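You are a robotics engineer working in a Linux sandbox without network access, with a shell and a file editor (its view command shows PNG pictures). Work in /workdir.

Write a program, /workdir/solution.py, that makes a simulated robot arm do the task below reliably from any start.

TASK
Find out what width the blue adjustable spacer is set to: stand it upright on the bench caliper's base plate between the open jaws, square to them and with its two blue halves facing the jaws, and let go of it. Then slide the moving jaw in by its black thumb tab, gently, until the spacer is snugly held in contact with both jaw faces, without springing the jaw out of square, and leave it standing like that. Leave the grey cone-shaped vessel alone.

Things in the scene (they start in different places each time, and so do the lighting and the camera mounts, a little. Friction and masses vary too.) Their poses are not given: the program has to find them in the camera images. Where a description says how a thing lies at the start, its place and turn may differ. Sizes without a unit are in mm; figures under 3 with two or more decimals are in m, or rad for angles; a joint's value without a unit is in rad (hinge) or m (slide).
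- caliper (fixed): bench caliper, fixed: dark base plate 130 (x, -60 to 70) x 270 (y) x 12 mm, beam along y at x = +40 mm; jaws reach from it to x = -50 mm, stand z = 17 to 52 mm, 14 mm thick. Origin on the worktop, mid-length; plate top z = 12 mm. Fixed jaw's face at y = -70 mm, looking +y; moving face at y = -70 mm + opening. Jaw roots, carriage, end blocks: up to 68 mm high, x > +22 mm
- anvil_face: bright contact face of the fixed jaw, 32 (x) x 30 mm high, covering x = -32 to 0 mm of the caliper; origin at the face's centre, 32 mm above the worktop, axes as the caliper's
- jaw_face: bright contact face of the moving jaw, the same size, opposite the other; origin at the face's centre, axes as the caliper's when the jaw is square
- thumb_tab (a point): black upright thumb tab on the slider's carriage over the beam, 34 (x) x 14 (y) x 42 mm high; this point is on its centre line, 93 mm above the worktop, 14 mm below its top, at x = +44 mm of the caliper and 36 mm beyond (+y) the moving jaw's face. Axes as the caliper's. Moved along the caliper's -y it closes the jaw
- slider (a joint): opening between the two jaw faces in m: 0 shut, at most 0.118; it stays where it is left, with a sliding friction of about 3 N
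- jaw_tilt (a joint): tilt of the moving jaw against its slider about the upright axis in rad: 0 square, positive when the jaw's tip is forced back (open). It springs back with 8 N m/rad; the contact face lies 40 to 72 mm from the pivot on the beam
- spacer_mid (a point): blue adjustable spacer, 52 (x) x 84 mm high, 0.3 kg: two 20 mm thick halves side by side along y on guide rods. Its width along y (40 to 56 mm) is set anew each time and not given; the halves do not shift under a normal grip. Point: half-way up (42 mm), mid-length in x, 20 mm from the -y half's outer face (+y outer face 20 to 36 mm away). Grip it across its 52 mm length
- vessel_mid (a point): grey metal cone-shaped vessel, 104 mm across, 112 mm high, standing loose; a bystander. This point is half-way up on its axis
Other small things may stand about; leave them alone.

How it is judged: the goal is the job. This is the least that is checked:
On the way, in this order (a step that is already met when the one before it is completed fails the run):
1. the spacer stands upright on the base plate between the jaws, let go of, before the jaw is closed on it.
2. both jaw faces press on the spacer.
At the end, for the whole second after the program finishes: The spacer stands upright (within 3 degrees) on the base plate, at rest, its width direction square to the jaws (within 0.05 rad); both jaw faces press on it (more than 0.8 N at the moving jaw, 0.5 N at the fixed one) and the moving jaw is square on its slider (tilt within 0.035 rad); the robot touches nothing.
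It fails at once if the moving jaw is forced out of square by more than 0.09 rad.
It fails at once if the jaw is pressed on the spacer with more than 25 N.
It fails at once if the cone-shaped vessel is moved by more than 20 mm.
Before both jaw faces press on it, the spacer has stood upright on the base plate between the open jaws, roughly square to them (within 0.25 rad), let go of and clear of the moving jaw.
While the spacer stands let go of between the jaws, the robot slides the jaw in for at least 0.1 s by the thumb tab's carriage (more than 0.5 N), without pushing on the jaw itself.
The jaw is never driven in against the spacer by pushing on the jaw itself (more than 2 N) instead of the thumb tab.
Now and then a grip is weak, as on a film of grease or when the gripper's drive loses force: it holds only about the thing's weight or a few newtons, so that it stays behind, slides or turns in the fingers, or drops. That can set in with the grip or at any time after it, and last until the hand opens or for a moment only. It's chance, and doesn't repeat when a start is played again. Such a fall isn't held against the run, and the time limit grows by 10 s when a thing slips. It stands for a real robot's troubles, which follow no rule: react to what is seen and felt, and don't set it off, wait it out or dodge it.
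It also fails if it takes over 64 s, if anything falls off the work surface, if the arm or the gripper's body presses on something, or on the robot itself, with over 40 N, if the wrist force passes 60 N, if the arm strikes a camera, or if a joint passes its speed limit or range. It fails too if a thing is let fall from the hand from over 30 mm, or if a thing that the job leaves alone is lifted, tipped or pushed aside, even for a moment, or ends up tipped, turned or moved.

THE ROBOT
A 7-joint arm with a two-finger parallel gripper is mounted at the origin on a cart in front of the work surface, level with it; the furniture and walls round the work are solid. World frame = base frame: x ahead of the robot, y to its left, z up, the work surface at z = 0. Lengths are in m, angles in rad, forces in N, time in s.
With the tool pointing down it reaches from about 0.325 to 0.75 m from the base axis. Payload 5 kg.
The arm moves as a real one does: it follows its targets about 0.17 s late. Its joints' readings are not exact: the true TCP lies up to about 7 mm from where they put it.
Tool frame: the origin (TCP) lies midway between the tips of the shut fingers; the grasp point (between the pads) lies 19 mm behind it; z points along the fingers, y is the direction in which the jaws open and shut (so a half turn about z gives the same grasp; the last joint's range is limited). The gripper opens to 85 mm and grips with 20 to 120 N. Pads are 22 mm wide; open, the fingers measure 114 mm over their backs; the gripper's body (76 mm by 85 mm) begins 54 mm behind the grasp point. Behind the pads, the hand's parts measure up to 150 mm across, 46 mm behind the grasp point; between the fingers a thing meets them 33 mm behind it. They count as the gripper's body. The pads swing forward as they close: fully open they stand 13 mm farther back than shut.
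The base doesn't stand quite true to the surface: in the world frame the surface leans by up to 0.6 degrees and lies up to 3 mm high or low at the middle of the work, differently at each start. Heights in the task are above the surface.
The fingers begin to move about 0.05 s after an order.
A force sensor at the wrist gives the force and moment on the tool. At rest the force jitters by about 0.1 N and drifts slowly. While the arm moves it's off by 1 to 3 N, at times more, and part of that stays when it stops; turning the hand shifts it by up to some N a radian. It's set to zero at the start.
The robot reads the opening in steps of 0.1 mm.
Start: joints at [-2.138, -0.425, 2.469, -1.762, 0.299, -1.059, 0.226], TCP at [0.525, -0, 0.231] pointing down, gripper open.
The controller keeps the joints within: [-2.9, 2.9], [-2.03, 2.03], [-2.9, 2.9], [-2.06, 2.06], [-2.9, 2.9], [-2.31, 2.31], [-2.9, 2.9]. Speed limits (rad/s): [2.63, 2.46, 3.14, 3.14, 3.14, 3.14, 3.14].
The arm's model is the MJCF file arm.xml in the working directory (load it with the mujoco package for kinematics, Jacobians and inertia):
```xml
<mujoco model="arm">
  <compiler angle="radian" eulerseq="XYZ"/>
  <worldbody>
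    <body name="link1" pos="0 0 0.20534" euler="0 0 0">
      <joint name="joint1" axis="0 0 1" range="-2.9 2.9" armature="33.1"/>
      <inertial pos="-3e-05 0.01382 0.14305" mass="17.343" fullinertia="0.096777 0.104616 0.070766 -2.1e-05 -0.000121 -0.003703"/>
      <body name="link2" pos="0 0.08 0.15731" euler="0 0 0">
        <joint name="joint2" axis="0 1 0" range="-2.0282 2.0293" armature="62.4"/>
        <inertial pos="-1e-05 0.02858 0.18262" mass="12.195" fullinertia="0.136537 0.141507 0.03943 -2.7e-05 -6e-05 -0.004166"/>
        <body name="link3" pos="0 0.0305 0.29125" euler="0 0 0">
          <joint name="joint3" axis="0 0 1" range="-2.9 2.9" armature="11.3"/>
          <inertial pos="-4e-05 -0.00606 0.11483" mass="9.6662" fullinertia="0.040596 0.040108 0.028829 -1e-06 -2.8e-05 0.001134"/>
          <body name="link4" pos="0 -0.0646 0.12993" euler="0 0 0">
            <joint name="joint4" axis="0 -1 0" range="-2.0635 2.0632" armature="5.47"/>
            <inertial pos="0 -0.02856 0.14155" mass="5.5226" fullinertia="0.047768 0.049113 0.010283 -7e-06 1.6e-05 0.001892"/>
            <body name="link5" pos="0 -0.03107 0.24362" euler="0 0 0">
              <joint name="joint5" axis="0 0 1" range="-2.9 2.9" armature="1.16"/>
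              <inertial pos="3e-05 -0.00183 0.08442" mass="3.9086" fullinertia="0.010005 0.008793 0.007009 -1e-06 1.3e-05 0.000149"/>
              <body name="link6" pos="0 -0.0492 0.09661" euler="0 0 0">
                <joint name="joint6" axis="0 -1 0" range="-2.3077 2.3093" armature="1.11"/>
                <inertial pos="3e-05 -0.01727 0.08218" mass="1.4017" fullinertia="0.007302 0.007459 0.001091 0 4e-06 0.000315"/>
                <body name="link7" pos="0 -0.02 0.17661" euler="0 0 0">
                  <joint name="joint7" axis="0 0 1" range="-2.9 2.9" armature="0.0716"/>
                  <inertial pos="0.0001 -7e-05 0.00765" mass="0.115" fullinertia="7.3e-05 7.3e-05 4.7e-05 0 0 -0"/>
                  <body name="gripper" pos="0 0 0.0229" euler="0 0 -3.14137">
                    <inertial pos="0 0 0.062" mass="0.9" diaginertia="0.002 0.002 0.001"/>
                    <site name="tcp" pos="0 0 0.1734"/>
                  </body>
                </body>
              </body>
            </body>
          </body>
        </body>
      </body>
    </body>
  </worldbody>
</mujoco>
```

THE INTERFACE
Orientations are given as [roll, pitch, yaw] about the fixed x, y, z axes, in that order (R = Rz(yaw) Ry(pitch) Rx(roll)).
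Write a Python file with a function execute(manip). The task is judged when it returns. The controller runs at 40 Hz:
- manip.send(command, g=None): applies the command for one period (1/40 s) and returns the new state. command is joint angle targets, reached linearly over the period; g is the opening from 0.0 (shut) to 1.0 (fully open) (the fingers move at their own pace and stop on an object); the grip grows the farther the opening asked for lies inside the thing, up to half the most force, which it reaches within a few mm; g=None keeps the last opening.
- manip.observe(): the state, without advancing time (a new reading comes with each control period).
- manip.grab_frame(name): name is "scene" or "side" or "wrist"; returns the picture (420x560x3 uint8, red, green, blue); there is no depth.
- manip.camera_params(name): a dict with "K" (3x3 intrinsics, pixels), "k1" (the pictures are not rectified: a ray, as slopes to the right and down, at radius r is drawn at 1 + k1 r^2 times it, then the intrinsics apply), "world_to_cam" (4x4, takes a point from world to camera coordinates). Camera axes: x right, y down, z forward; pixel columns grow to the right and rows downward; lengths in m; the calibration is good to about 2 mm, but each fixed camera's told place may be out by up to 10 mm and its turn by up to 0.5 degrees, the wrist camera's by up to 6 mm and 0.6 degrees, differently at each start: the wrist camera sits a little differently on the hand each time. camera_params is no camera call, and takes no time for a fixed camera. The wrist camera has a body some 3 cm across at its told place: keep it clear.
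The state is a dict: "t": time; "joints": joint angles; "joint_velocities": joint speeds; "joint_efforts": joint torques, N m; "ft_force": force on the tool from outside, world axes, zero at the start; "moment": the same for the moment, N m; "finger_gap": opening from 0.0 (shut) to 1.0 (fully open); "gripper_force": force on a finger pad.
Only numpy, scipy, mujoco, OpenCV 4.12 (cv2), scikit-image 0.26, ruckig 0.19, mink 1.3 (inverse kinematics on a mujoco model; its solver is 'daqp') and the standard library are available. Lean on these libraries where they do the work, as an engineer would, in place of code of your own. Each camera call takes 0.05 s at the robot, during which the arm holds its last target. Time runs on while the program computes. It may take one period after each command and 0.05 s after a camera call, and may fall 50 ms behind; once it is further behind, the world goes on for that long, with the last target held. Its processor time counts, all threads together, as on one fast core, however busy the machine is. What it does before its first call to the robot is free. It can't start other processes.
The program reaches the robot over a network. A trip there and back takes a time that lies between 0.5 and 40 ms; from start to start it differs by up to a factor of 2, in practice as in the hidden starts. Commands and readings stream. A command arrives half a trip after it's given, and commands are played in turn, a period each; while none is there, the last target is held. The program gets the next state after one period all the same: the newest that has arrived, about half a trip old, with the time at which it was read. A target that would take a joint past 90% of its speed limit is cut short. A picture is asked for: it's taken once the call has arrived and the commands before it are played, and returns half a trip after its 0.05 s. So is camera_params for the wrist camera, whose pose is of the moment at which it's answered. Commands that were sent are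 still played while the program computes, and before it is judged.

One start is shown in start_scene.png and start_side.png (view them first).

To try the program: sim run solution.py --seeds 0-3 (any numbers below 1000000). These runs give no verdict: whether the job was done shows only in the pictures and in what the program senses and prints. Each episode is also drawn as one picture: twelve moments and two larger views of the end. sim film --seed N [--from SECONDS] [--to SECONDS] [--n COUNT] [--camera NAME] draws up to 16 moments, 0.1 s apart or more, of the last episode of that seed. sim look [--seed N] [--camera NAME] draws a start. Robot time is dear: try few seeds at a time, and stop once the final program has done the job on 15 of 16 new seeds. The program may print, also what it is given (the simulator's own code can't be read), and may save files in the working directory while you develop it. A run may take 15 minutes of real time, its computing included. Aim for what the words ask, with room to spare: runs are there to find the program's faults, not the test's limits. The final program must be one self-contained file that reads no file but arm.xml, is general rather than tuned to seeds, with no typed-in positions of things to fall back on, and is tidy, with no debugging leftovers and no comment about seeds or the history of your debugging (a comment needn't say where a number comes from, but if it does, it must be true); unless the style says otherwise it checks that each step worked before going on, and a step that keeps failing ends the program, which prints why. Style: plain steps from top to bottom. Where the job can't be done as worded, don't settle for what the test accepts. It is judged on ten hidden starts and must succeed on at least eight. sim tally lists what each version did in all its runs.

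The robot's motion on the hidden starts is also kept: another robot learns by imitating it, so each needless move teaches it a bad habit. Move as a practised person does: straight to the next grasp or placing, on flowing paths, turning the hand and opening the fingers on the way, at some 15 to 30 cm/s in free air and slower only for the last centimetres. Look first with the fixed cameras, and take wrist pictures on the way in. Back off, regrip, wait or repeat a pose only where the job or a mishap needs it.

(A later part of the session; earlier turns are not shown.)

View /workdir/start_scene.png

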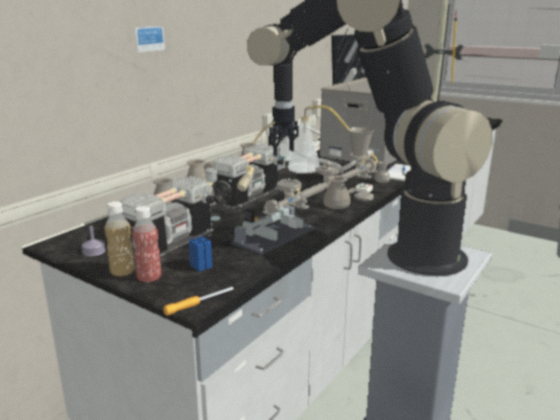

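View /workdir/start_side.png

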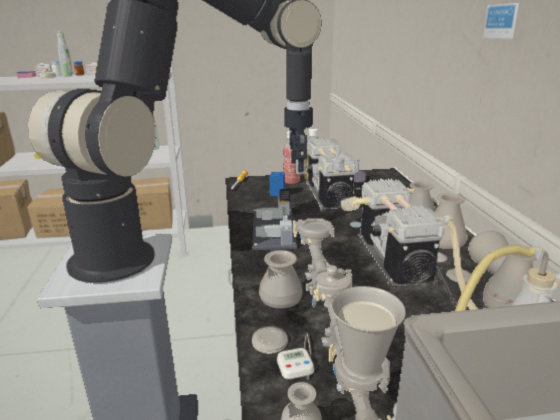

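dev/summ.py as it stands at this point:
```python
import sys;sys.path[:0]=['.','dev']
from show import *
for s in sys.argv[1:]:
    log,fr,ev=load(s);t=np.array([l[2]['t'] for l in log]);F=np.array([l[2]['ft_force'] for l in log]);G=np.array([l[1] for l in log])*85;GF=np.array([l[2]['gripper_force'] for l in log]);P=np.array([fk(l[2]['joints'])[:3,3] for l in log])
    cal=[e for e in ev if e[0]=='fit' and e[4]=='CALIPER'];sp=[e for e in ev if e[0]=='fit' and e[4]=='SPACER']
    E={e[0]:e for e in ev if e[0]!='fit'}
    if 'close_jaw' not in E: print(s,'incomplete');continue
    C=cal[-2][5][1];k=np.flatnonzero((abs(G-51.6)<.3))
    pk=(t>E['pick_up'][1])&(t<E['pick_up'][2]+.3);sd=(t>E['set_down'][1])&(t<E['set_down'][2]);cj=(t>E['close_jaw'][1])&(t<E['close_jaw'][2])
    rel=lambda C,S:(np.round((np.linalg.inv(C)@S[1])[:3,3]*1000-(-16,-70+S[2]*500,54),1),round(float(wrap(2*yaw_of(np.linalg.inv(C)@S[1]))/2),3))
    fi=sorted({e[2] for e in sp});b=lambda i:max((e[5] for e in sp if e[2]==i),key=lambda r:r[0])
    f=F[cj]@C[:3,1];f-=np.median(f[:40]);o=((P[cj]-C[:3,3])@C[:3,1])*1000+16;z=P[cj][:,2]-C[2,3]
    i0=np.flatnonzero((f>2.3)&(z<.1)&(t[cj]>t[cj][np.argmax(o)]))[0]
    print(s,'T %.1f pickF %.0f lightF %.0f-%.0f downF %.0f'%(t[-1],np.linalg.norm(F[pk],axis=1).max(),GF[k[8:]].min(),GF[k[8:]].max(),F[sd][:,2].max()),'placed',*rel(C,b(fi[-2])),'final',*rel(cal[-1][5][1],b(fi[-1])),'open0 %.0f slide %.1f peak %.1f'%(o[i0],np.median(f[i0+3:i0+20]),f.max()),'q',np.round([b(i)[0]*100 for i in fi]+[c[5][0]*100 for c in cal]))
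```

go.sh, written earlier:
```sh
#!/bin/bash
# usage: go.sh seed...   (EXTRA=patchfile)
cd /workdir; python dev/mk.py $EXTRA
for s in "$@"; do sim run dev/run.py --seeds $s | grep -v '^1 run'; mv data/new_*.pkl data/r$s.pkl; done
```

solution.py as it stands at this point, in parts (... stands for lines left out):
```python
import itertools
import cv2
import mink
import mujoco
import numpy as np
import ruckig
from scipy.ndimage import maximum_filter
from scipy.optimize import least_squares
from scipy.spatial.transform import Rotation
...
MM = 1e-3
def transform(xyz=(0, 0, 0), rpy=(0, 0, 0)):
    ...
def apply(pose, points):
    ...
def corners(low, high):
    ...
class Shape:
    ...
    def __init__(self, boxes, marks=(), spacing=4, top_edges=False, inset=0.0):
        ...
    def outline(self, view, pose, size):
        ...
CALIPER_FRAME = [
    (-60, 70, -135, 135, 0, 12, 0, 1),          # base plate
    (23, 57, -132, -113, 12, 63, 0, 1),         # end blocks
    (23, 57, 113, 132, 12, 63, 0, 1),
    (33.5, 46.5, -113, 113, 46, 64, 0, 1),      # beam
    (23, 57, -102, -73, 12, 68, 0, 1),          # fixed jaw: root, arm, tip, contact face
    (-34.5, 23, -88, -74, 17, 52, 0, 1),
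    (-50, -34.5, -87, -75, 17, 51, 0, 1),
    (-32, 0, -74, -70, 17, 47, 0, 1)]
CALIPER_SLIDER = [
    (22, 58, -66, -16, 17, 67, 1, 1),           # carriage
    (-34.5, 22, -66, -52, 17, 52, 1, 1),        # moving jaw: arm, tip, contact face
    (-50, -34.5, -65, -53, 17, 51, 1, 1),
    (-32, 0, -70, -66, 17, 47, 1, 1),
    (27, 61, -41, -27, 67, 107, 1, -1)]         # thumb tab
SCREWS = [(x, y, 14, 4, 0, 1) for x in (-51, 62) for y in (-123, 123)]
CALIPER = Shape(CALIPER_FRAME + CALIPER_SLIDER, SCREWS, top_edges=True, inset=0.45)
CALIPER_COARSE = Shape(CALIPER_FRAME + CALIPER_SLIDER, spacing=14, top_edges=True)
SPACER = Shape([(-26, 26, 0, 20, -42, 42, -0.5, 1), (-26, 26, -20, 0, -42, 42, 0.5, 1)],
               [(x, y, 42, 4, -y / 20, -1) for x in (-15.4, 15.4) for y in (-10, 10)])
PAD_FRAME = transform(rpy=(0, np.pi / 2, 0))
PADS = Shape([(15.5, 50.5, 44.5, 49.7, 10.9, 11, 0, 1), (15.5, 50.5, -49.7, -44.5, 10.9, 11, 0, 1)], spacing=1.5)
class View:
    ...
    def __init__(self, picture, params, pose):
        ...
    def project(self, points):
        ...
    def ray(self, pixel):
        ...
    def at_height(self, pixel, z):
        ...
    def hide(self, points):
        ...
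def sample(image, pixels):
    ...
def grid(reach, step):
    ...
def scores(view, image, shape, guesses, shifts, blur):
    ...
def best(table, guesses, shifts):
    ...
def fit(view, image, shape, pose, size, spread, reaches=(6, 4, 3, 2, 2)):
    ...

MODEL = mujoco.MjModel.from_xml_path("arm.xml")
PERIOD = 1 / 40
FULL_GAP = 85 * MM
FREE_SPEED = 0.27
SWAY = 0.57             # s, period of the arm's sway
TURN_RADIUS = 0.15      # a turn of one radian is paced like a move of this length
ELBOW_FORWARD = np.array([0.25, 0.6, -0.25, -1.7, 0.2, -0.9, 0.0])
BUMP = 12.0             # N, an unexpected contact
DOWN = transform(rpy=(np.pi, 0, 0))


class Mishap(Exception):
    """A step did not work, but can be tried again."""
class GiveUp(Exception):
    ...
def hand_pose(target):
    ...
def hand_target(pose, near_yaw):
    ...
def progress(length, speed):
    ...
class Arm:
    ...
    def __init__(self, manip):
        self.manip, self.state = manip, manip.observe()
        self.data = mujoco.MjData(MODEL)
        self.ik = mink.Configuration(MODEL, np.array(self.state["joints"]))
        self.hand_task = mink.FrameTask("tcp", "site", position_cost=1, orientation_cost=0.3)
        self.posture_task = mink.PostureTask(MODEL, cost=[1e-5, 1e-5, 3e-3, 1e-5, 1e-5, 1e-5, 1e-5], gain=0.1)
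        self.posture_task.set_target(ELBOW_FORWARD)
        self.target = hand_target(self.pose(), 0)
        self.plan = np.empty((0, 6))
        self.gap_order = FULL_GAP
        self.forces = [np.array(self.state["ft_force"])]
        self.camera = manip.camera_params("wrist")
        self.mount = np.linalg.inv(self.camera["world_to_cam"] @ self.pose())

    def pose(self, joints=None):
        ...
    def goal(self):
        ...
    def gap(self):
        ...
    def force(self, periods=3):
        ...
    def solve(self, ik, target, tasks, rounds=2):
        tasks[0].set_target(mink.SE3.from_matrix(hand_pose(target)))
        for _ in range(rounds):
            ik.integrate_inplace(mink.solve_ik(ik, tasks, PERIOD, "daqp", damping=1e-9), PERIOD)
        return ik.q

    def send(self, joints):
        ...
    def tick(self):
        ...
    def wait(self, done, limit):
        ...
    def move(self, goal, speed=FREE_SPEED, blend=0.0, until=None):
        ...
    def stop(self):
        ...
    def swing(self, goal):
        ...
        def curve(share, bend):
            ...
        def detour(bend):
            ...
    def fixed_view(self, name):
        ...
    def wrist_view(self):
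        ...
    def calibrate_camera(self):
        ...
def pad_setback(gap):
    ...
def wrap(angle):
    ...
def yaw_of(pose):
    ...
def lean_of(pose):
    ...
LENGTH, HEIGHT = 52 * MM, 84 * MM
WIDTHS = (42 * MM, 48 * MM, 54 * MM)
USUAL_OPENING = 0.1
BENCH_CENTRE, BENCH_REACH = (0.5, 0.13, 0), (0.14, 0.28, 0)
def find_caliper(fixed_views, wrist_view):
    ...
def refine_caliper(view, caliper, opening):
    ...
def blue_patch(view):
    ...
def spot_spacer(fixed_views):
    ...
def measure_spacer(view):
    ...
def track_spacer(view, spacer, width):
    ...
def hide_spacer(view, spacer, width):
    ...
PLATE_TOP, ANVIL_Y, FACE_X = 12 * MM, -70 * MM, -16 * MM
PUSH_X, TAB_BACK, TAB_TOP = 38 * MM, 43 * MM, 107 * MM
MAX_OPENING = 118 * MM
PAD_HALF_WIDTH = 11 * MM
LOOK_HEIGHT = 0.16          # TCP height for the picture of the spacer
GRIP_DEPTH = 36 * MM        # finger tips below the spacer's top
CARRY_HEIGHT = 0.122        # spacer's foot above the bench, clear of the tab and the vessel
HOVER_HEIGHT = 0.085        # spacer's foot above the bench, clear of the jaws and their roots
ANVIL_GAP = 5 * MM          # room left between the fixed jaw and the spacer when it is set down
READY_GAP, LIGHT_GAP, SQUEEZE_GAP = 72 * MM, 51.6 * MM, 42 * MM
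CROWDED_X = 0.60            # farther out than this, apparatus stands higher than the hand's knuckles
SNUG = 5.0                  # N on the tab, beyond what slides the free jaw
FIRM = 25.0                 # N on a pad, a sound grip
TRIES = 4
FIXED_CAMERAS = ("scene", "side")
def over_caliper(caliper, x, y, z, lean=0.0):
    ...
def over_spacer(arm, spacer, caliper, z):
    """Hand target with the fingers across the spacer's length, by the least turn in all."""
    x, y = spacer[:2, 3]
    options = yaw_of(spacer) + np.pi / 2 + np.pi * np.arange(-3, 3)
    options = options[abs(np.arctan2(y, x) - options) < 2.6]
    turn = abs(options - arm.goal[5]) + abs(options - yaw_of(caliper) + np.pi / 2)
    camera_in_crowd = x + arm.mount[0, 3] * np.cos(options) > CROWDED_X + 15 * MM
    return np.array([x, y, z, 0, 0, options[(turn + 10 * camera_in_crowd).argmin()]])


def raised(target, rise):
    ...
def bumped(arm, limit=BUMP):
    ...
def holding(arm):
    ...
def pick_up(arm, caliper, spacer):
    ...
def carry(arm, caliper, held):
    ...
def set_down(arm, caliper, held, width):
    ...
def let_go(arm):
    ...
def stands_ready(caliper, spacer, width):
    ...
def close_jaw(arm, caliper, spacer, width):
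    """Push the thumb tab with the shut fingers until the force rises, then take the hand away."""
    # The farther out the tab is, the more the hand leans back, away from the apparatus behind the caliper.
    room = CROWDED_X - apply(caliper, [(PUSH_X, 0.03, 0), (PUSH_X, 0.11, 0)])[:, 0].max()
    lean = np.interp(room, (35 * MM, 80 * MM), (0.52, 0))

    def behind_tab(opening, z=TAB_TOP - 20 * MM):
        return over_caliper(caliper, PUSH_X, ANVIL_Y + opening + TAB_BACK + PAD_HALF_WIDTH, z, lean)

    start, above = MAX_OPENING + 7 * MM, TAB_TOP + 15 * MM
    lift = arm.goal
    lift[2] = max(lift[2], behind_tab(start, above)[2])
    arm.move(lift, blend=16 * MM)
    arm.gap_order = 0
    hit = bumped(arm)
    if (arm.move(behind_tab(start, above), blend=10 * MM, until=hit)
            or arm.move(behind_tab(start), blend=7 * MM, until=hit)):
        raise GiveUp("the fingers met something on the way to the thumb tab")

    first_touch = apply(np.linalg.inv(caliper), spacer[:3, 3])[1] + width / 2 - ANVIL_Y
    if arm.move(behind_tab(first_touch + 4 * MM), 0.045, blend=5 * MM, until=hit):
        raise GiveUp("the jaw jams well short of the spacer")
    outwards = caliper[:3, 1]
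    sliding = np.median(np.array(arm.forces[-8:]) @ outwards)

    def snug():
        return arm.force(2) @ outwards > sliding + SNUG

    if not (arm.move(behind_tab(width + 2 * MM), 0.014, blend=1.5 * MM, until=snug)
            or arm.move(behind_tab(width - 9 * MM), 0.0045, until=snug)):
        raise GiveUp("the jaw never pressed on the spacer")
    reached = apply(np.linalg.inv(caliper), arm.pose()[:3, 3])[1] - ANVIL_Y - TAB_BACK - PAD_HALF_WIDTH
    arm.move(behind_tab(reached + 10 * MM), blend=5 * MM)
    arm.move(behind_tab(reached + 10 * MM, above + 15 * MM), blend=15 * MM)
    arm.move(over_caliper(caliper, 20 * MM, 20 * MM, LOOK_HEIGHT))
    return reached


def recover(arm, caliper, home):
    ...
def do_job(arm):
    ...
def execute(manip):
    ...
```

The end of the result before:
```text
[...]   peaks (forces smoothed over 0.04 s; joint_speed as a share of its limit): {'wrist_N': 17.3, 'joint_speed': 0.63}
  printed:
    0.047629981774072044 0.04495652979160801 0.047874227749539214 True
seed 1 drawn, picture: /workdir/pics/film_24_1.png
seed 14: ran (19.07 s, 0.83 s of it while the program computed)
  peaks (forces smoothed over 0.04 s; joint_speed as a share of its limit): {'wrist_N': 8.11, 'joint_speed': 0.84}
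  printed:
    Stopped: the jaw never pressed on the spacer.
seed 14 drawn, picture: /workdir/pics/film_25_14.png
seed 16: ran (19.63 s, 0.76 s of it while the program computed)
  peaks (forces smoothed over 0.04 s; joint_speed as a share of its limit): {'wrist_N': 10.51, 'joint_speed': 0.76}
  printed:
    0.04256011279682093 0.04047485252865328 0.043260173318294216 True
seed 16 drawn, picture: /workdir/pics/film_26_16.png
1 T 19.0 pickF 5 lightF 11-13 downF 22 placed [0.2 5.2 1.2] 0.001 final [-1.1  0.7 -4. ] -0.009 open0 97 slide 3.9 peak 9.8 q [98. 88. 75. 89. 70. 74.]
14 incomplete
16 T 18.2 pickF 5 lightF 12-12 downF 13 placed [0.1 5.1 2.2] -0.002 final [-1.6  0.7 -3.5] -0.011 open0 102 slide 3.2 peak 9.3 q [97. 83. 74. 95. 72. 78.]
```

```bash
cd /workdir; python dev/show.py 14;  python dev/show.py 14 11.5 20 4; sim film --seed 14 --from 12 --to 17.5 --n 12 --camera wrist
```

View /workdir/pics/film_25_14.png

```text
      fit PADS 0.96;
find_caliper    0.38-0.85 [558.5 162.5 0.0|0.000 0.000 0.080]
spot_spacer     0.85-0.85 [559.4 379.4 40.3|0.000 0.000 2.793]      fit SPACER 0.99;      fit SPACER 0.99;      fit SPACER 0.99;      fit SPACER 0.99;
measure_spacer  3.92-3.97 [565.3 373.1 33.8|0.000 0.006 2.837] 0.0491
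pick_up         3.97-5.74 [0.5 0.0 3.5|3.140 -0.001 -1.571]
carry           5.74-8.24       fit SPACER 0.86;      fit SPACER 0.86;
track_spacer    8.34-8.34 [544.3 130.0 130.4|-0.007 -0.006 0.079]      fit CALIPER 0.65;
refine_caliper  8.34-8.41 [556.6 158.5 -5.6|-0.001 -0.003 0.101] 0.0960
set_down        8.24-10.91 [544.7 116.6 50.0|-0.000 -0.000 0.101] [556.6 158.5 -5.6|-0.001 -0.003 0.101]      fit SPACER 0.67;      fit SPACER 0.68;
track_spacer    10.97-10.97 [544.5 116.5 50.4|-0.001 -0.011 0.109]
11.54 [544.4 117.7 102.5] [545.2 118.2  85.8] [-0.9 -0.3  0.1] gap 72.1/72 F 0
11.64 [544.7 119.  112.6] [545.6 118.3  98. ] [0.2 0.8 0. ] gap 66.3/0 F 0
11.74 [546.7 126.7 116.3] [545.9 118.2 107.8] [-0.4 -0.3  0.4] gap 51.7/0 F 0
11.84 [550.6 142.2 116.4] [547.6 121.2 113.3] [ 0.4 -0.4 -0.1] gap 36.5/0 F 0
11.94 [556.4 165.2 116.4] [550.3 131.  114.2] [-0.   0.1 -0.3] gap 21.4/0 F 0
12.04 [562.9 191.3 116.4] [555.2 148.5 114.2] [-0.6 -0.2  0.2] gap 6.5/0 F 0
12.14 [569.5 217.5 116.4] [561.7 172.3 115.7] [ 0.2  0.6 -0.7] gap 0.0/0 F 0
12.24 [575.6 241.7 116.4] [569.  198.4 118.1] [-0.5  2.6 -0. ] gap 0.0/0 F 0
12.34 [580.  259.  116.4] [575.9 223.2 120. ] [-0.4  1.4  0.3] gap 0.0/0 F 0
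12.44 [582.4 268.5 116.1] [580.6 244.3 120.4] [ 0.1  1.2 -0.3] gap 0.0/0 F 0
12.54 [583.  270.9 113.1] [583.  259.6 119.4] [ 0.4  0.1 -0.4] gap 0.0/0 F 0
12.64 [583.  270.9 107.2] [583.7 268.2 117. ] [-0.5  1.3  0.3] gap 0.0/0 F 0
12.74 [583.  270.9 101.1] [584.7 269.5 113.7] [0.4 0.8 0.1] gap 0.0/0 F 0
12.84 [571.4 278.   87.8] [584.5 270.5 107.5] [0.7 1.2 0.6] gap 0.0/0 F 0
12.94 [566.9 280.3  79. ] [582.1 269.6  98.8] [-0.2 -0.   0.2] gap 0.0/0 F 0
13.04 [571.  291.6  76.1] [578.2 272.8  89.9] [-0.1  0.4 -0.9] gap 0.0/0 F 0
13.14 [578.2 270.4  78.3] [574.7 278.3  82.8] [-0.2  1.7 -0.1] gap 0.0/0 F 0
13.24 [570.9 270.2  73.6] [575.5 275.2  78.8] [0.5 1.6 0.1] gap 0.0/0 F 0
13.34 [578.4 264.1  77.9] [574.1 270.   74.6] [-0.4 -0.8 -0.8] gap 0.0/0 F 0
13.44 [574.  268.4  74.9] [575.1 270.   74.9] [0.4 0.6 0. ] gap 0.0/0 F 0
13.54 [576.9 253.7  76.3] [575.4 265.2  75.5] [-0.6  0.3 -0.7] gap 0.0/0 F 0
13.64 [574.3 260.7  74.9] [577.5 258.8  77.3] [0.3 0.2 0.4] gap 0.0/0 F 0
13.74 [578.9 250.1  77.1] [579.2 256.6  78.4] [0.6 0.4 0. ] gap 0.0/0 F 0
13.84 [578.5 239.8  76.4] [578.8 255.3  77.4] [0.9 0.6 0.1] gap 0.0/0 F 0
13.94 [571.7 238.4  72.1] [575.6 250.   74.3] [-0.4  0.8 -0.4] gap 0.0/0 F 0
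14.04 [581.9 251.6  78.2] [576.3 245.3  75. ] [-0.5  2.9 -3.6] gap -0.0/0 F 2
14.14 [522.9 416.9  78.3] [578.2 244.8  76.4] [ 0.4  0.9 -0.4] gap -0.0/0 F 0
14.24 [579.4 227.8  75.9] [578.7 244.7  76.3] [-0.3  0.6 -0.9] gap 0.0/0 F 0
14.34 [571.9 221.9  71.2] [578.8 242.3  75.8] [1.4 5.6 1.1] gap 0.0/0 F 2
14.44 [567.7 236.5  69.5] [577.9 232.   74.6] [0.4 3.5 0.5] gap 0.0/0 F 2
14.54 [577.3 230.1  74.6] [576.4 226.   73.7] [-0.   1.  -0.5] gap 0.0/0 F 1
14.64 [584.3 210.3  78. ] [578.9 228.3  75.3] [-0.2  0.3 -0. ] gap 0.0/0 F 0
14.74 [568.6 237.7  70. ] [581.3 223.   76.6] [ 1.9  3.4 -1.1] gap 0.0/0 F 2
14.84 [557.2 275.4  67.3] [582.4 214.6  77.3] [-1.2  3.  -1.9] gap -0.0/0 F 2
14.94 [577.9 258.1  73.7] [581.7 213.3  76.6] [-0.4  0.1  0.2] gap 0.0/0 F 0
15.04 [576.4 202.5  72.7] [582.1 215.7  76.6] [-0.2  0.5  0.2] gap 0.0/0 F 0
15.14 [549.5 235.4  59.6] [582.2 213.2  76.6] [1.  0.3 0.1] gap 0.0/0 F 0
15.24 [576.7 201.9  72.9] [582.2 209.7  76.3] [1.  4.3 1.9] gap 0.0/0 F 2
15.34 [553.8 227.3  61.1] [581.5 207.7  75.6] [0.5 2.9 1.1] gap 0.0/0 F 1
15.44 [578.2 204.6  73.9] [582.6 207.8  76.4] [-0.   1.8 -0.4] gap -0.0/0 F 1
15.54 [574.1 230.5  72.4] [582.6 204.2  76.7] [-2.9  2.6 -3.2] gap -0.0/0 F 2
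15.64 [566.8 223.9  68.3] [587.  201.7  79.8] [-0.7  1.  -0.2] gap -0.0/0 F 1
15.74 [572.4 212.7  70.6] [582.7 207.7  76.2] [-1.   2.  -0.5] gap -0.0/0 F 0
15.84 [581.6 197.8  75.6] [582.1 209.9  75.9] [-0.2  2.  -0.2] gap 0.0/0 F 0
15.94 [586.2 206.   78.6] [584.4 205.3  77.9] [-0.1  0.5  0.3] gap 0.0/0 F 0
16.04 [588.4 212.3  79.9] [584.1 201.   77.7] [-0.6  4.3  0.3] gap 0.0/0 F 2
16.14 [583.9 209.7  77.3] [586.1 203.6  78.5] [0.2 0.2 0.3] gap -0.0/0 F 0
16.24 [572.4 224.6  71.4] [584.9 207.   77.3] [0.7 0.8 0.1] gap -0.0/0 F 0
16.34 [586.1 205.9  78.5] [581.6 204.4  75.4] [-0.6  0.4 -0.7] gap 0.0/0 F 0
16.44 [593.1 217.7  82.5] [583.9 202.6  77.4] [ 0.2 -0.5 -0.2] gap 0.0/0 F 0
16.54 [560.3 253.7  66.3] [587.1 204.4  79.3] [0.2 0.7 0.1] gap 0.0/0 F 0
16.64 [588.1 205.3  79.6] [585.5 206.6  78.2] [ 0.5  1.  -0.4] gap 0.0/0 F 0
16.74 [558.5 274.1  67.9] [586.2 208.2  78.7] [0.5 0.5 0.6] gap 0.0/0 F 0
16.84 [631.9 245.6 103.3] [585.5 205.7  77.9] [-0.1 -0.4  0.3] gap 0.0/0 F 0
16.94 [576.2 192.9  71.9] [584.7 204.6  77.2] [-0.  -0.1 -0.3] gap 0.0/0 F 0
17.04 [588.5 204.7  79.7] [588.8 204.1  80.2] [0.1 1.  0.4] gap 0.0/0 F 0
17.14 [592.3 214.6  81.9] [586.7 200.3  78.7] [1.6 1.8 1.6] gap 0.0/0 F 1
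17.24 [591.2 212.3  81.3] [583.4 200.7  76. ] [-0.4  0.4 -0.7] gap 0.0/0 F 0
17.34 [588.1 195.9  79.4] [582.8 202.   75.8] [ 0.2  1.4 -0.3] gap 0.0/0 F 0
17.44 [573.5 191.8  70.2] [583.9 198.2  77.4] [-1.6  3.7 -2. ] gap -0.0/0 F 2
17.54 [573.8 214.8  71.3] [584.7 195.9  77.8] [-0.   0.7  0. ] gap -0.0/0 F 0
17.64 [551.9 222.2  59.9] [583.2 197.5  76.5] [ 0.1  0.4 -0.4] gap -0.0/0 F 0
17.74 [578.1 207.7  73.8] [580.9 197.2  75. ] [-0.4  1.8 -0.6] gap -0.0/0 F 0
picture: /workdir/pics/part_4_14.png
```

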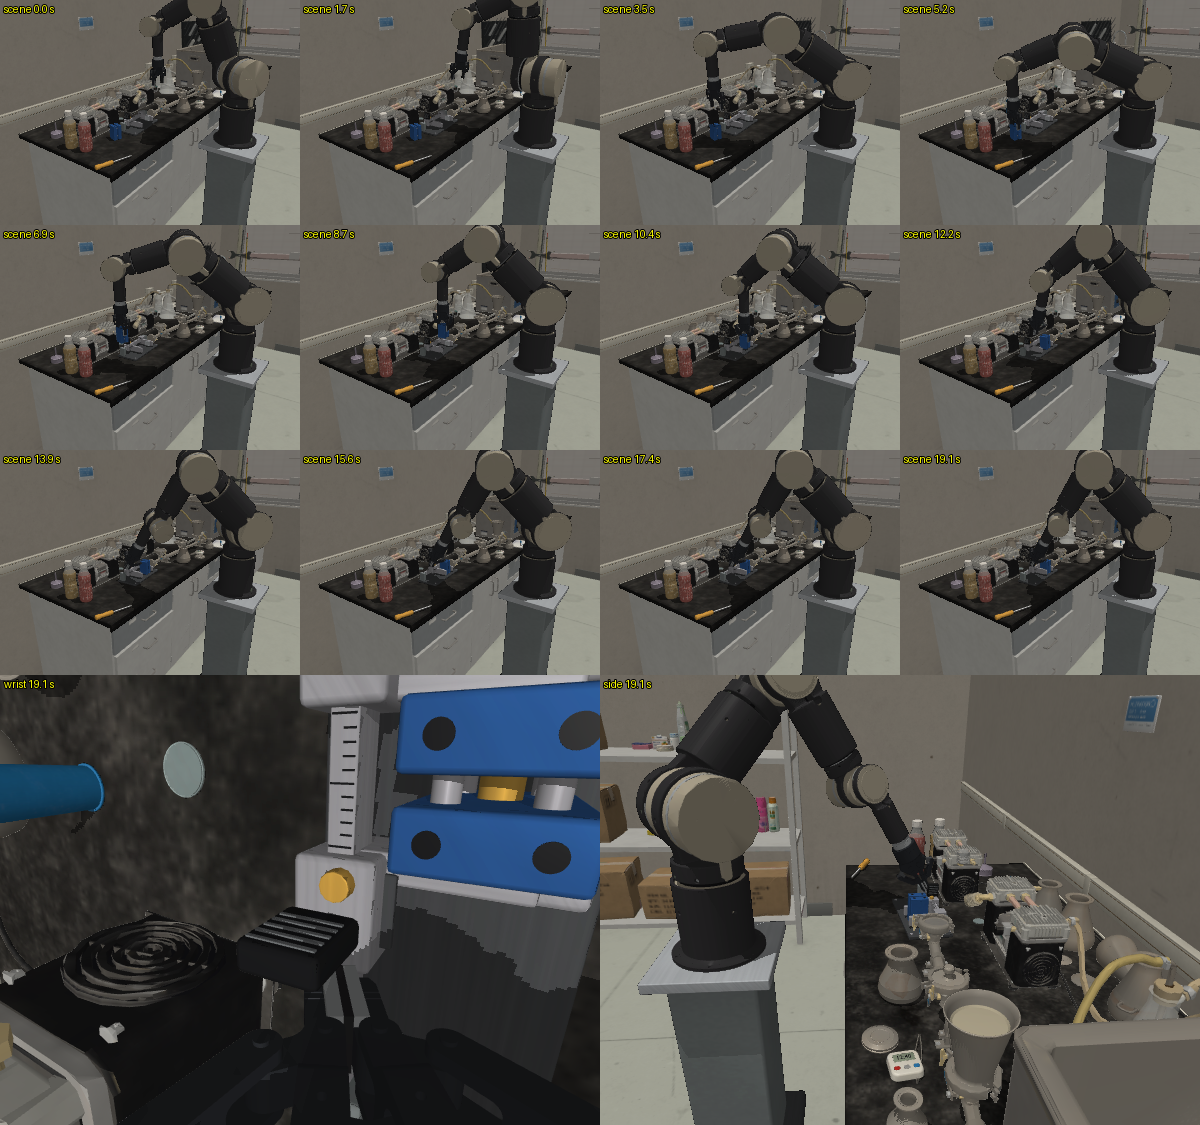

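```bash
cd /workdir; cat > dev/kt3.py <<'E'
exec(open('dev/kt.py').read().split('for g in')[0])
import solution as S
from scipy.optimize import least_squares
a=Arm(M())
for cal in [(.557,.158,.1),(.558,.16,-.25),(.545,.254,-.14),(.525,.313,.15),(.52,.23,.14),(.53,.15,-.28),(.5,.14,-.28),(.5,.2,0)]:
    C=transform((*cal[:2],0),(0,0,cal[2]));print(cal)
    for j3 in (-1.0,-.7,-.25,.3):
        row=[]
        for lean in (0,.15,.3,.42,.52):
            T=hand_pose(over_caliper(C,.038,.035,.087,lean))
            def r(x):
                P=a.pose(np.r_[x[:2],j3,x[2:]]);return np.r_[P[:3,3]-T[:3,3],Rotation.from_matrix(P[:3,:3]@T[:3,:3].T).as_rotvec()]
            x=least_squares(r,[.7,.7,-1.6,0,-.8,2] if lean==0 else x).x;row.append('%5.2f %5.2f %5.2f %5.2f'%tuple(x[2:]))
        print('  ',j3,' | '.join(row))
E
python dev/kt3.py
```

```text
(0.557, 0.158, 0.1)
   -1.0 -0.89  1.00 -1.32  1.40 | -1.11  1.05 -1.10  1.31 | -1.29  1.15 -0.88  1.20 | -1.43  1.28 -0.73  1.07 | -1.53  1.46 -0.62  0.90
   -0.7 -0.95  0.69 -1.21  1.52 | -1.18  0.71 -0.95  1.46 | -1.37  0.78 -0.70  1.39 | -1.50  0.89 -0.51  1.29 | -1.59  1.07 -0.37  1.11
   -0.25 -1.10  0.23 -1.09  1.74 | -1.34  0.20 -0.80  1.77 | -1.56  0.14 -0.52  1.83 | -1.74  0.01 -0.27  1.98 | -1.89 -0.47 -0.05  2.45
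   0.3 -1.34 -0.25 -1.03  2.05 | -1.60 -0.36 -0.75  2.18 | -1.86 -0.64 -0.48  2.48 | -2.08 -1.32 -0.30  3.11 | -2.18 -2.05 -0.30  3.76
(0.558, 0.16, -0.25)
   -1.0 -0.85  1.00 -1.33  1.74 | -1.05  0.99 -1.11  1.71 | -1.23  1.01 -0.88  1.69 | -1.34  1.04 -0.71  1.68 | -1.43  1.08 -0.57  1.67
   -0.7 -0.91  0.69 -1.23  1.86 | -1.12  0.65 -0.98  1.86 | -1.31  0.62 -0.73  1.90 | -1.44  0.58 -0.53  1.97 | -1.54  0.54 -0.36  2.05
   -0.25 -1.06  0.23 -1.11  2.07 | -1.29  0.14 -0.84  2.16 | -1.51 -0.03 -0.58  2.35 | -1.70 -0.34 -0.37  2.68 | -1.90 -1.11 -0.21  3.44
   0.3 -1.31 -0.25 -1.05  2.37 | -1.55 -0.41 -0.81  2.56 | -1.78 -0.72 -0.61  2.89 | -1.96 -1.14 -0.51  3.31 | -2.07 -1.53 -0.51  3.70
(0.545, 0.254, -0.14)
   -1.0 -0.75  1.00 -1.36  1.83 | -0.96  0.98 -1.14  1.80 | -1.14  0.97 -0.92  1.79 | -1.26  0.98 -0.74  1.80 | -1.35  1.00 -0.60  1.81
   -0.7 -0.81  0.69 -1.27  1.93 | -1.03  0.64 -1.02  1.94 | -1.22  0.59 -0.77  1.99 | -1.36  0.54 -0.58  2.06 | -1.46  0.47 -0.41  2.16
   -0.25 -0.96  0.24 -1.16  2.12 | -1.20  0.13 -0.90  2.21 | -1.42 -0.03 -0.64  2.39 | -1.60 -0.30 -0.44  2.68 | -1.78 -0.82 -0.29  3.21
   0.3 -1.20 -0.26 -1.10  2.40 | -1.45 -0.41 -0.87  2.58 | -1.69 -0.69 -0.67  2.89 | -1.86 -1.05 -0.56  3.26 | -1.98 -1.41 -0.55  3.62
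(0.525, 0.313, 0.15)
   -1.0 -0.72  1.00 -1.37  1.67 | -0.95  1.00 -1.14  1.61 | -1.14  1.04 -0.91  1.55 | -1.28  1.10 -0.73  1.50 | -1.37  1.19 -0.59  1.43
   -0.7 -0.77  0.69 -1.29  1.77 | -1.02  0.67 -1.02  1.74 | -1.22  0.67 -0.76  1.73 | -1.36  0.68 -0.56  1.74 | -1.46  0.70 -0.39  1.74
   -0.25 -0.92  0.24 -1.18  1.95 | -1.18  0.16 -0.90  2.01 | -1.41  0.04 -0.61  2.13 | -1.60 -0.17 -0.38  2.37 | -1.85 -1.04 -0.14  3.22
   0.3 -1.16 -0.26 -1.13  2.22 | -1.44 -0.39 -0.86  2.37 | -1.69 -0.65 -0.61  2.66 | -1.89 -1.09 -0.46  3.10 | -2.02 -1.58 -0.43  3.57
(0.52, 0.23, 0.14)
   -1.0 -0.92  1.00 -1.31  1.48 | -1.13  1.04 -1.08  1.41 | -1.31  1.12 -0.87  1.32 | -1.44  1.23 -0.70  1.22 | -1.53  1.38 -0.58  1.09
   -0.7 -0.99  0.69 -1.19  1.60 | -1.20  0.70 -0.94  1.57 | -1.39  0.74 -0.69  1.53 | -1.52  0.82 -0.49  1.47 | -1.61  0.95 -0.33  1.36
   -0.25 -1.14  0.23 -1.07  1.83 | -1.37  0.18 -0.79  1.88 | -1.59  0.08 -0.51  2.00 | -1.78 -0.17 -0.25  2.27 | -1.93 -2.82  0.04  4.69
   0.3 -1.38 -0.25 -1.01  2.15 | -1.63 -0.38 -0.75  2.30 | -1.88 -0.70 -0.49  2.64 | -2.09 -1.33 -0.34  3.24 | -2.19 -1.94 -0.36  3.78
(0.53, 0.15, -0.28)
   -1.0 -0.98  1.00 -1.29  1.71 | -1.16  1.00 -1.07  1.69 | -1.32  1.02 -0.85  1.68 | -1.43  1.05 -0.68  1.68 | -1.51  1.10 -0.54  1.67
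   -0.7 -1.04  0.69 -1.17  1.84 | -1.24  0.65 -0.93  1.87 | -1.41  0.62 -0.68  1.92 | -1.53  0.58 -0.48  1.99 | -1.63  0.52 -0.32  2.10
   -0.25 -1.20  0.23 -1.04  2.08 | -1.41  0.13 -0.79  2.20 | -1.62 -0.07 -0.53  2.42 | -1.81 -0.45 -0.32  2.83 | -2.01 -1.37 -0.21  3.71
   0.3 -1.44 -0.25 -0.98  2.41 | -1.66 -0.43 -0.76  2.62 | -1.89 -0.77 -0.57  2.99 | -2.05 -1.21 -0.49  3.44 | -2.15 -1.60 -0.52  3.81
(0.5, 0.14, -0.28)
   -1.0 -1.10  1.01 -1.24  1.66 | -1.27  1.01 -1.03  1.64 | -1.43  1.04 -0.81  1.63 | -1.53  1.09 -0.64  1.62 | -1.61  1.15 -0.51  1.61
   -0.7 -1.17  0.69 -1.11  1.81 | -1.35  0.66 -0.87  1.83 | -1.51  0.63 -0.63  1.89 | -1.63  0.60 -0.43  1.97 | -1.72  0.55 -0.27  2.08
   -0.25 -1.33  0.23 -0.97  2.08 | -1.53  0.12 -0.72  2.20 | -1.74 -0.10 -0.47  2.46 | -1.94 -0.62 -0.26  3.01 | -2.11 -1.69 -0.20  4.00
   0.3 -1.57 -0.24 -0.91  2.43 | -1.78 -0.44 -0.70  2.65 | -2.01 -0.83 -0.51  3.07 | -2.16 -1.32 -0.46  3.56 | -2.25 -1.70 -0.51  3.93
(0.5, 0.2, 0)
   -1.0 -1.04  1.00 -1.27  1.53 | -1.23  1.03 -1.05  1.48 | -1.40  1.10 -0.83  1.42 | -1.51  1.19 -0.66  1.35 | -1.60  1.32 -0.53  1.25
   -0.7 -1.10  0.69 -1.14  1.67 | -1.30  0.69 -0.89  1.66 | -1.48  0.71 -0.64  1.65 | -1.60  0.75 -0.44  1.64 | -1.68  0.82 -0.28  1.60
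   -0.25 -1.26  0.23 -1.01  1.92 | -1.48  0.15 -0.74  2.00 | -1.69 -0.00 -0.46  2.19 | -1.91 -0.45 -0.21  2.66 | -2.08 -2.29 -0.10  4.32
   0.3 -1.50 -0.24 -0.95  2.26 | -1.73 -0.41 -0.70  2.45 | -1.98 -0.78 -0.47  2.84 | -2.16 -1.40 -0.38  3.44 | -2.25 -1.90 -0.42  3.89
```

```bash
cd /workdir; python - <<'E'
s=open('solution.py').read()
def R(a,b,n=1):
    global s
    assert s.count(a)>=1,a
    s=s.replace(a,b)
R("ELBOW_FORWARD = np.array([0.25, 0.6, -0.25, -1.7, 0.2, -0.9, 0.0])","# Working posture for a hand straight ahead. The elbow is held a little out to the side (joint 3),\n# which keeps the wrist bent when the hand leans back.\nELBOW_FORWARD = np.array([0.55, 0.85, -0.75, -1.5, 0.72, -1.0, -0.38])")
R("cost=[1e-5, 1e-5, 3e-3, 1e-5, 1e-5, 1e-5, 1e-5], gain=0.1","cost=[0, 0, 0.01, 0, 0, 0, 0], gain=0.1")
R("damping=1e-9","damping=1e-5")
R("abs(np.arctan2(y, x) - options) < 2.6","abs(np.arctan2(y, x) + ELBOW_FORWARD[6] - options) < 2.6")
R("(0.52, 0))","(0.47, 0))")
open('solution.py','w').write(s)
E
cat > dev/kt4.py <<'E'
exec(open('dev/kt.py').read().split('for g in')[0])
import solution as S
rng=np.random.default_rng(0);W=[]
for k in range(80):
    C=transform((rng.uniform(.42,.565),rng.uniform(.03,.32),0),(0,0,rng.uniform(-.3,.17)))
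    sp=transform((rng.uniform(.36,.57),rng.uniform(.3,.43),.042) if k%2 else (rng.uniform(.36,.48),rng.uniform(-.32,-.12),.042),(0,0,rng.uniform(0,np.pi)))
    m=M();a=Arm(m);a.mount[0,3]=.081;o=m.observe
    m.observe=lambda:dict(o(),finger_gap=.6,gripper_force=60)
    a.swing(over_spacer(a,sp,C,.16));n=len(m.L);zmin=min(a.pose(q)[2,3] for q in m.L)
    h=pick_up(a,C,sp);carry(a,C,h);a.move(over_caliper(C,-.016,-.04,.05))
    try: close_jaw(a,C,C@transform((-.016,-.04,.054)),.05)
    except GiveUp: pass
    L=np.array(m.L);v=abs(np.diff(L,axis=0))*40/lim
    W.append(np.r_[n/40,zmin,v[:n].max(),v[n:].max(),L[n:,3].min(),L[n:,5].max(),abs(L[:,6]).max(),np.linalg.norm(a.pose()[:3,3]-a.goal[:3])*1000,len(L)/40])
print(np.max(W,0),np.min(W,0),sep='\n')
E
OMP_NUM_THREADS=1 python dev/kt4.py
```

```text
[ 3.25  0.16  0.76  0.75 -1.22 -0.37  2.63  0.   16.18]
[ 2.5   0.16  0.58  0.22 -1.76 -1.02  1.2   0.   13.45]
```

```bash
cd /workdir; cat > dev/x2.py <<'E'
def _extra(rec):
    import os
    f=globals()['carry'];st={'n':0}
    def c(arm,*a):
        st['n']+=1
        if st['n']==1:
            t0=rec.m.observe()['t']
            def hook(g):
                t=rec.m.observe()['t']-t0
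                return 54/85 if DROP<t<DROP+.15 and g<.65 else g
            rec.hook=hook
        return f(arm,*a)
    globals()['carry']=c
E
dev/go.sh 14 62; python dev/summ.py 14 62; (cat dev/x2.py; echo DROP=1.2) > dev/x.py; EXTRA=dev/x.py dev/go.sh 13; python dev/show.py 13
```

```text
seed 14: ran (19.97 s, 0.69 s of it while the program computed)
  peaks (forces smoothed over 0.04 s; joint_speed as a share of its limit): {'wrist_N': 9.91, 'joint_speed': 0.63}
  printed:
    0.04903927268169156 0.0470511194636485 0.04958597664852989 True
seed 14 drawn, picture: /workdir/pics/film_27_14.png
seed 62: ran (19.94 s, 0.45 s of it while the program computed)
  peaks (forces smoothed over 0.04 s; joint_speed as a share of its limit): {'wrist_N': 11.26, 'joint_speed': 0.64}
  printed:
    0.05382389724877119 0.052125292377687524 0.05423348323729168 True
seed 62 drawn, picture: /workdir/pics/film_28_62.png
14 T 18.5 pickF 5 lightF 11-11 downF 6 placed [-0.3  4.9  2.1] 0.006 final [-1.1  0.6 -2.8] -0.009 open0 103 slide 3.5 peak 9.3 q [100.  86.  68.  90.  65.  82.]
62 T 18.5 pickF 4 lightF 10-10 downF 8 placed [0.  4.8 1.3] -0.0 final [-1.7  0.8 -2.8] -0.011 open0 104 slide 3.5 peak 9.8 q [99. 88. 72. 90. 71. 83.]
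seed 13: ran (14.68 s, 0.38 s of it while the program computed)
  peaks (forces smoothed over 0.04 s; joint_speed as a share of its limit): {'wrist_N': 5.43, 'joint_speed': 0.64}
  printed:
    Mishap: the spacer slipped out of the hand.
    Mishap: the wrist camera does not make out the spacer.
    Mishap: the wrist camera does not make out the spacer.
    Mishap: the wrist camera does not make out the spacer.
    Stopped: the spacer could not be stood between the jaws in 4 tries.
seed 13 drawn, picture: /workdir/pics/film_29_13.png
      fit PADS 0.90;
find_caliper    0.23-0.52 [474.0 201.5 0.0|0.000 0.000 -0.160]
spot_spacer     0.52-0.52 [454.3 -154.9 43.4|0.000 0.000 1.571]      fit SPACER 0.57;      fit SPACER 0.77;      fit SPACER 0.99;      fit SPACER 0.99;
measure_spacer  3.54-3.54 [461.5 -150.6 34.6|-0.002 -0.003 1.553] 0.0540
pick_up         3.54-5.32 [-0.4 0.0 3.6|-3.139 0.000 -1.572]      fit SPACER 0.43;      fit SPACER 0.34;      fit SPACER 0.45;      fit SPACER 0.31;
spot_spacer     7.71-7.71 [462.9 -25.9 38.8|0.000 0.000 2.618]      fit SPACER 0.47;      fit SPACER 0.26;      fit SPACER 0.38;      fit SPACER 0.46;      fit SPACER 0.49;      fit SPACER 0.23;      fit SPACER 0.38;      fit SPACER 0.48;
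spot_spacer     10.62-10.62 [462.8 -26.3 38.8|0.000 0.000 2.618]      fit SPACER 0.46;      fit SPACER 0.24;      fit SPACER 0.37;      fit SPACER 0.48;      fit SPACER 0.24;      fit SPACER 0.48;      fit SPACER 0.38;      fit SPACER 0.50;
spot_spacer     12.50-12.50 [462.2 -25.8 38.6|0.000 0.000 2.618]      fit SPACER 0.46;      fit SPACER 0.23;      fit SPACER 0.40;      fit SPACER 0.36;
```

View /workdir/pics/film_29_13.png

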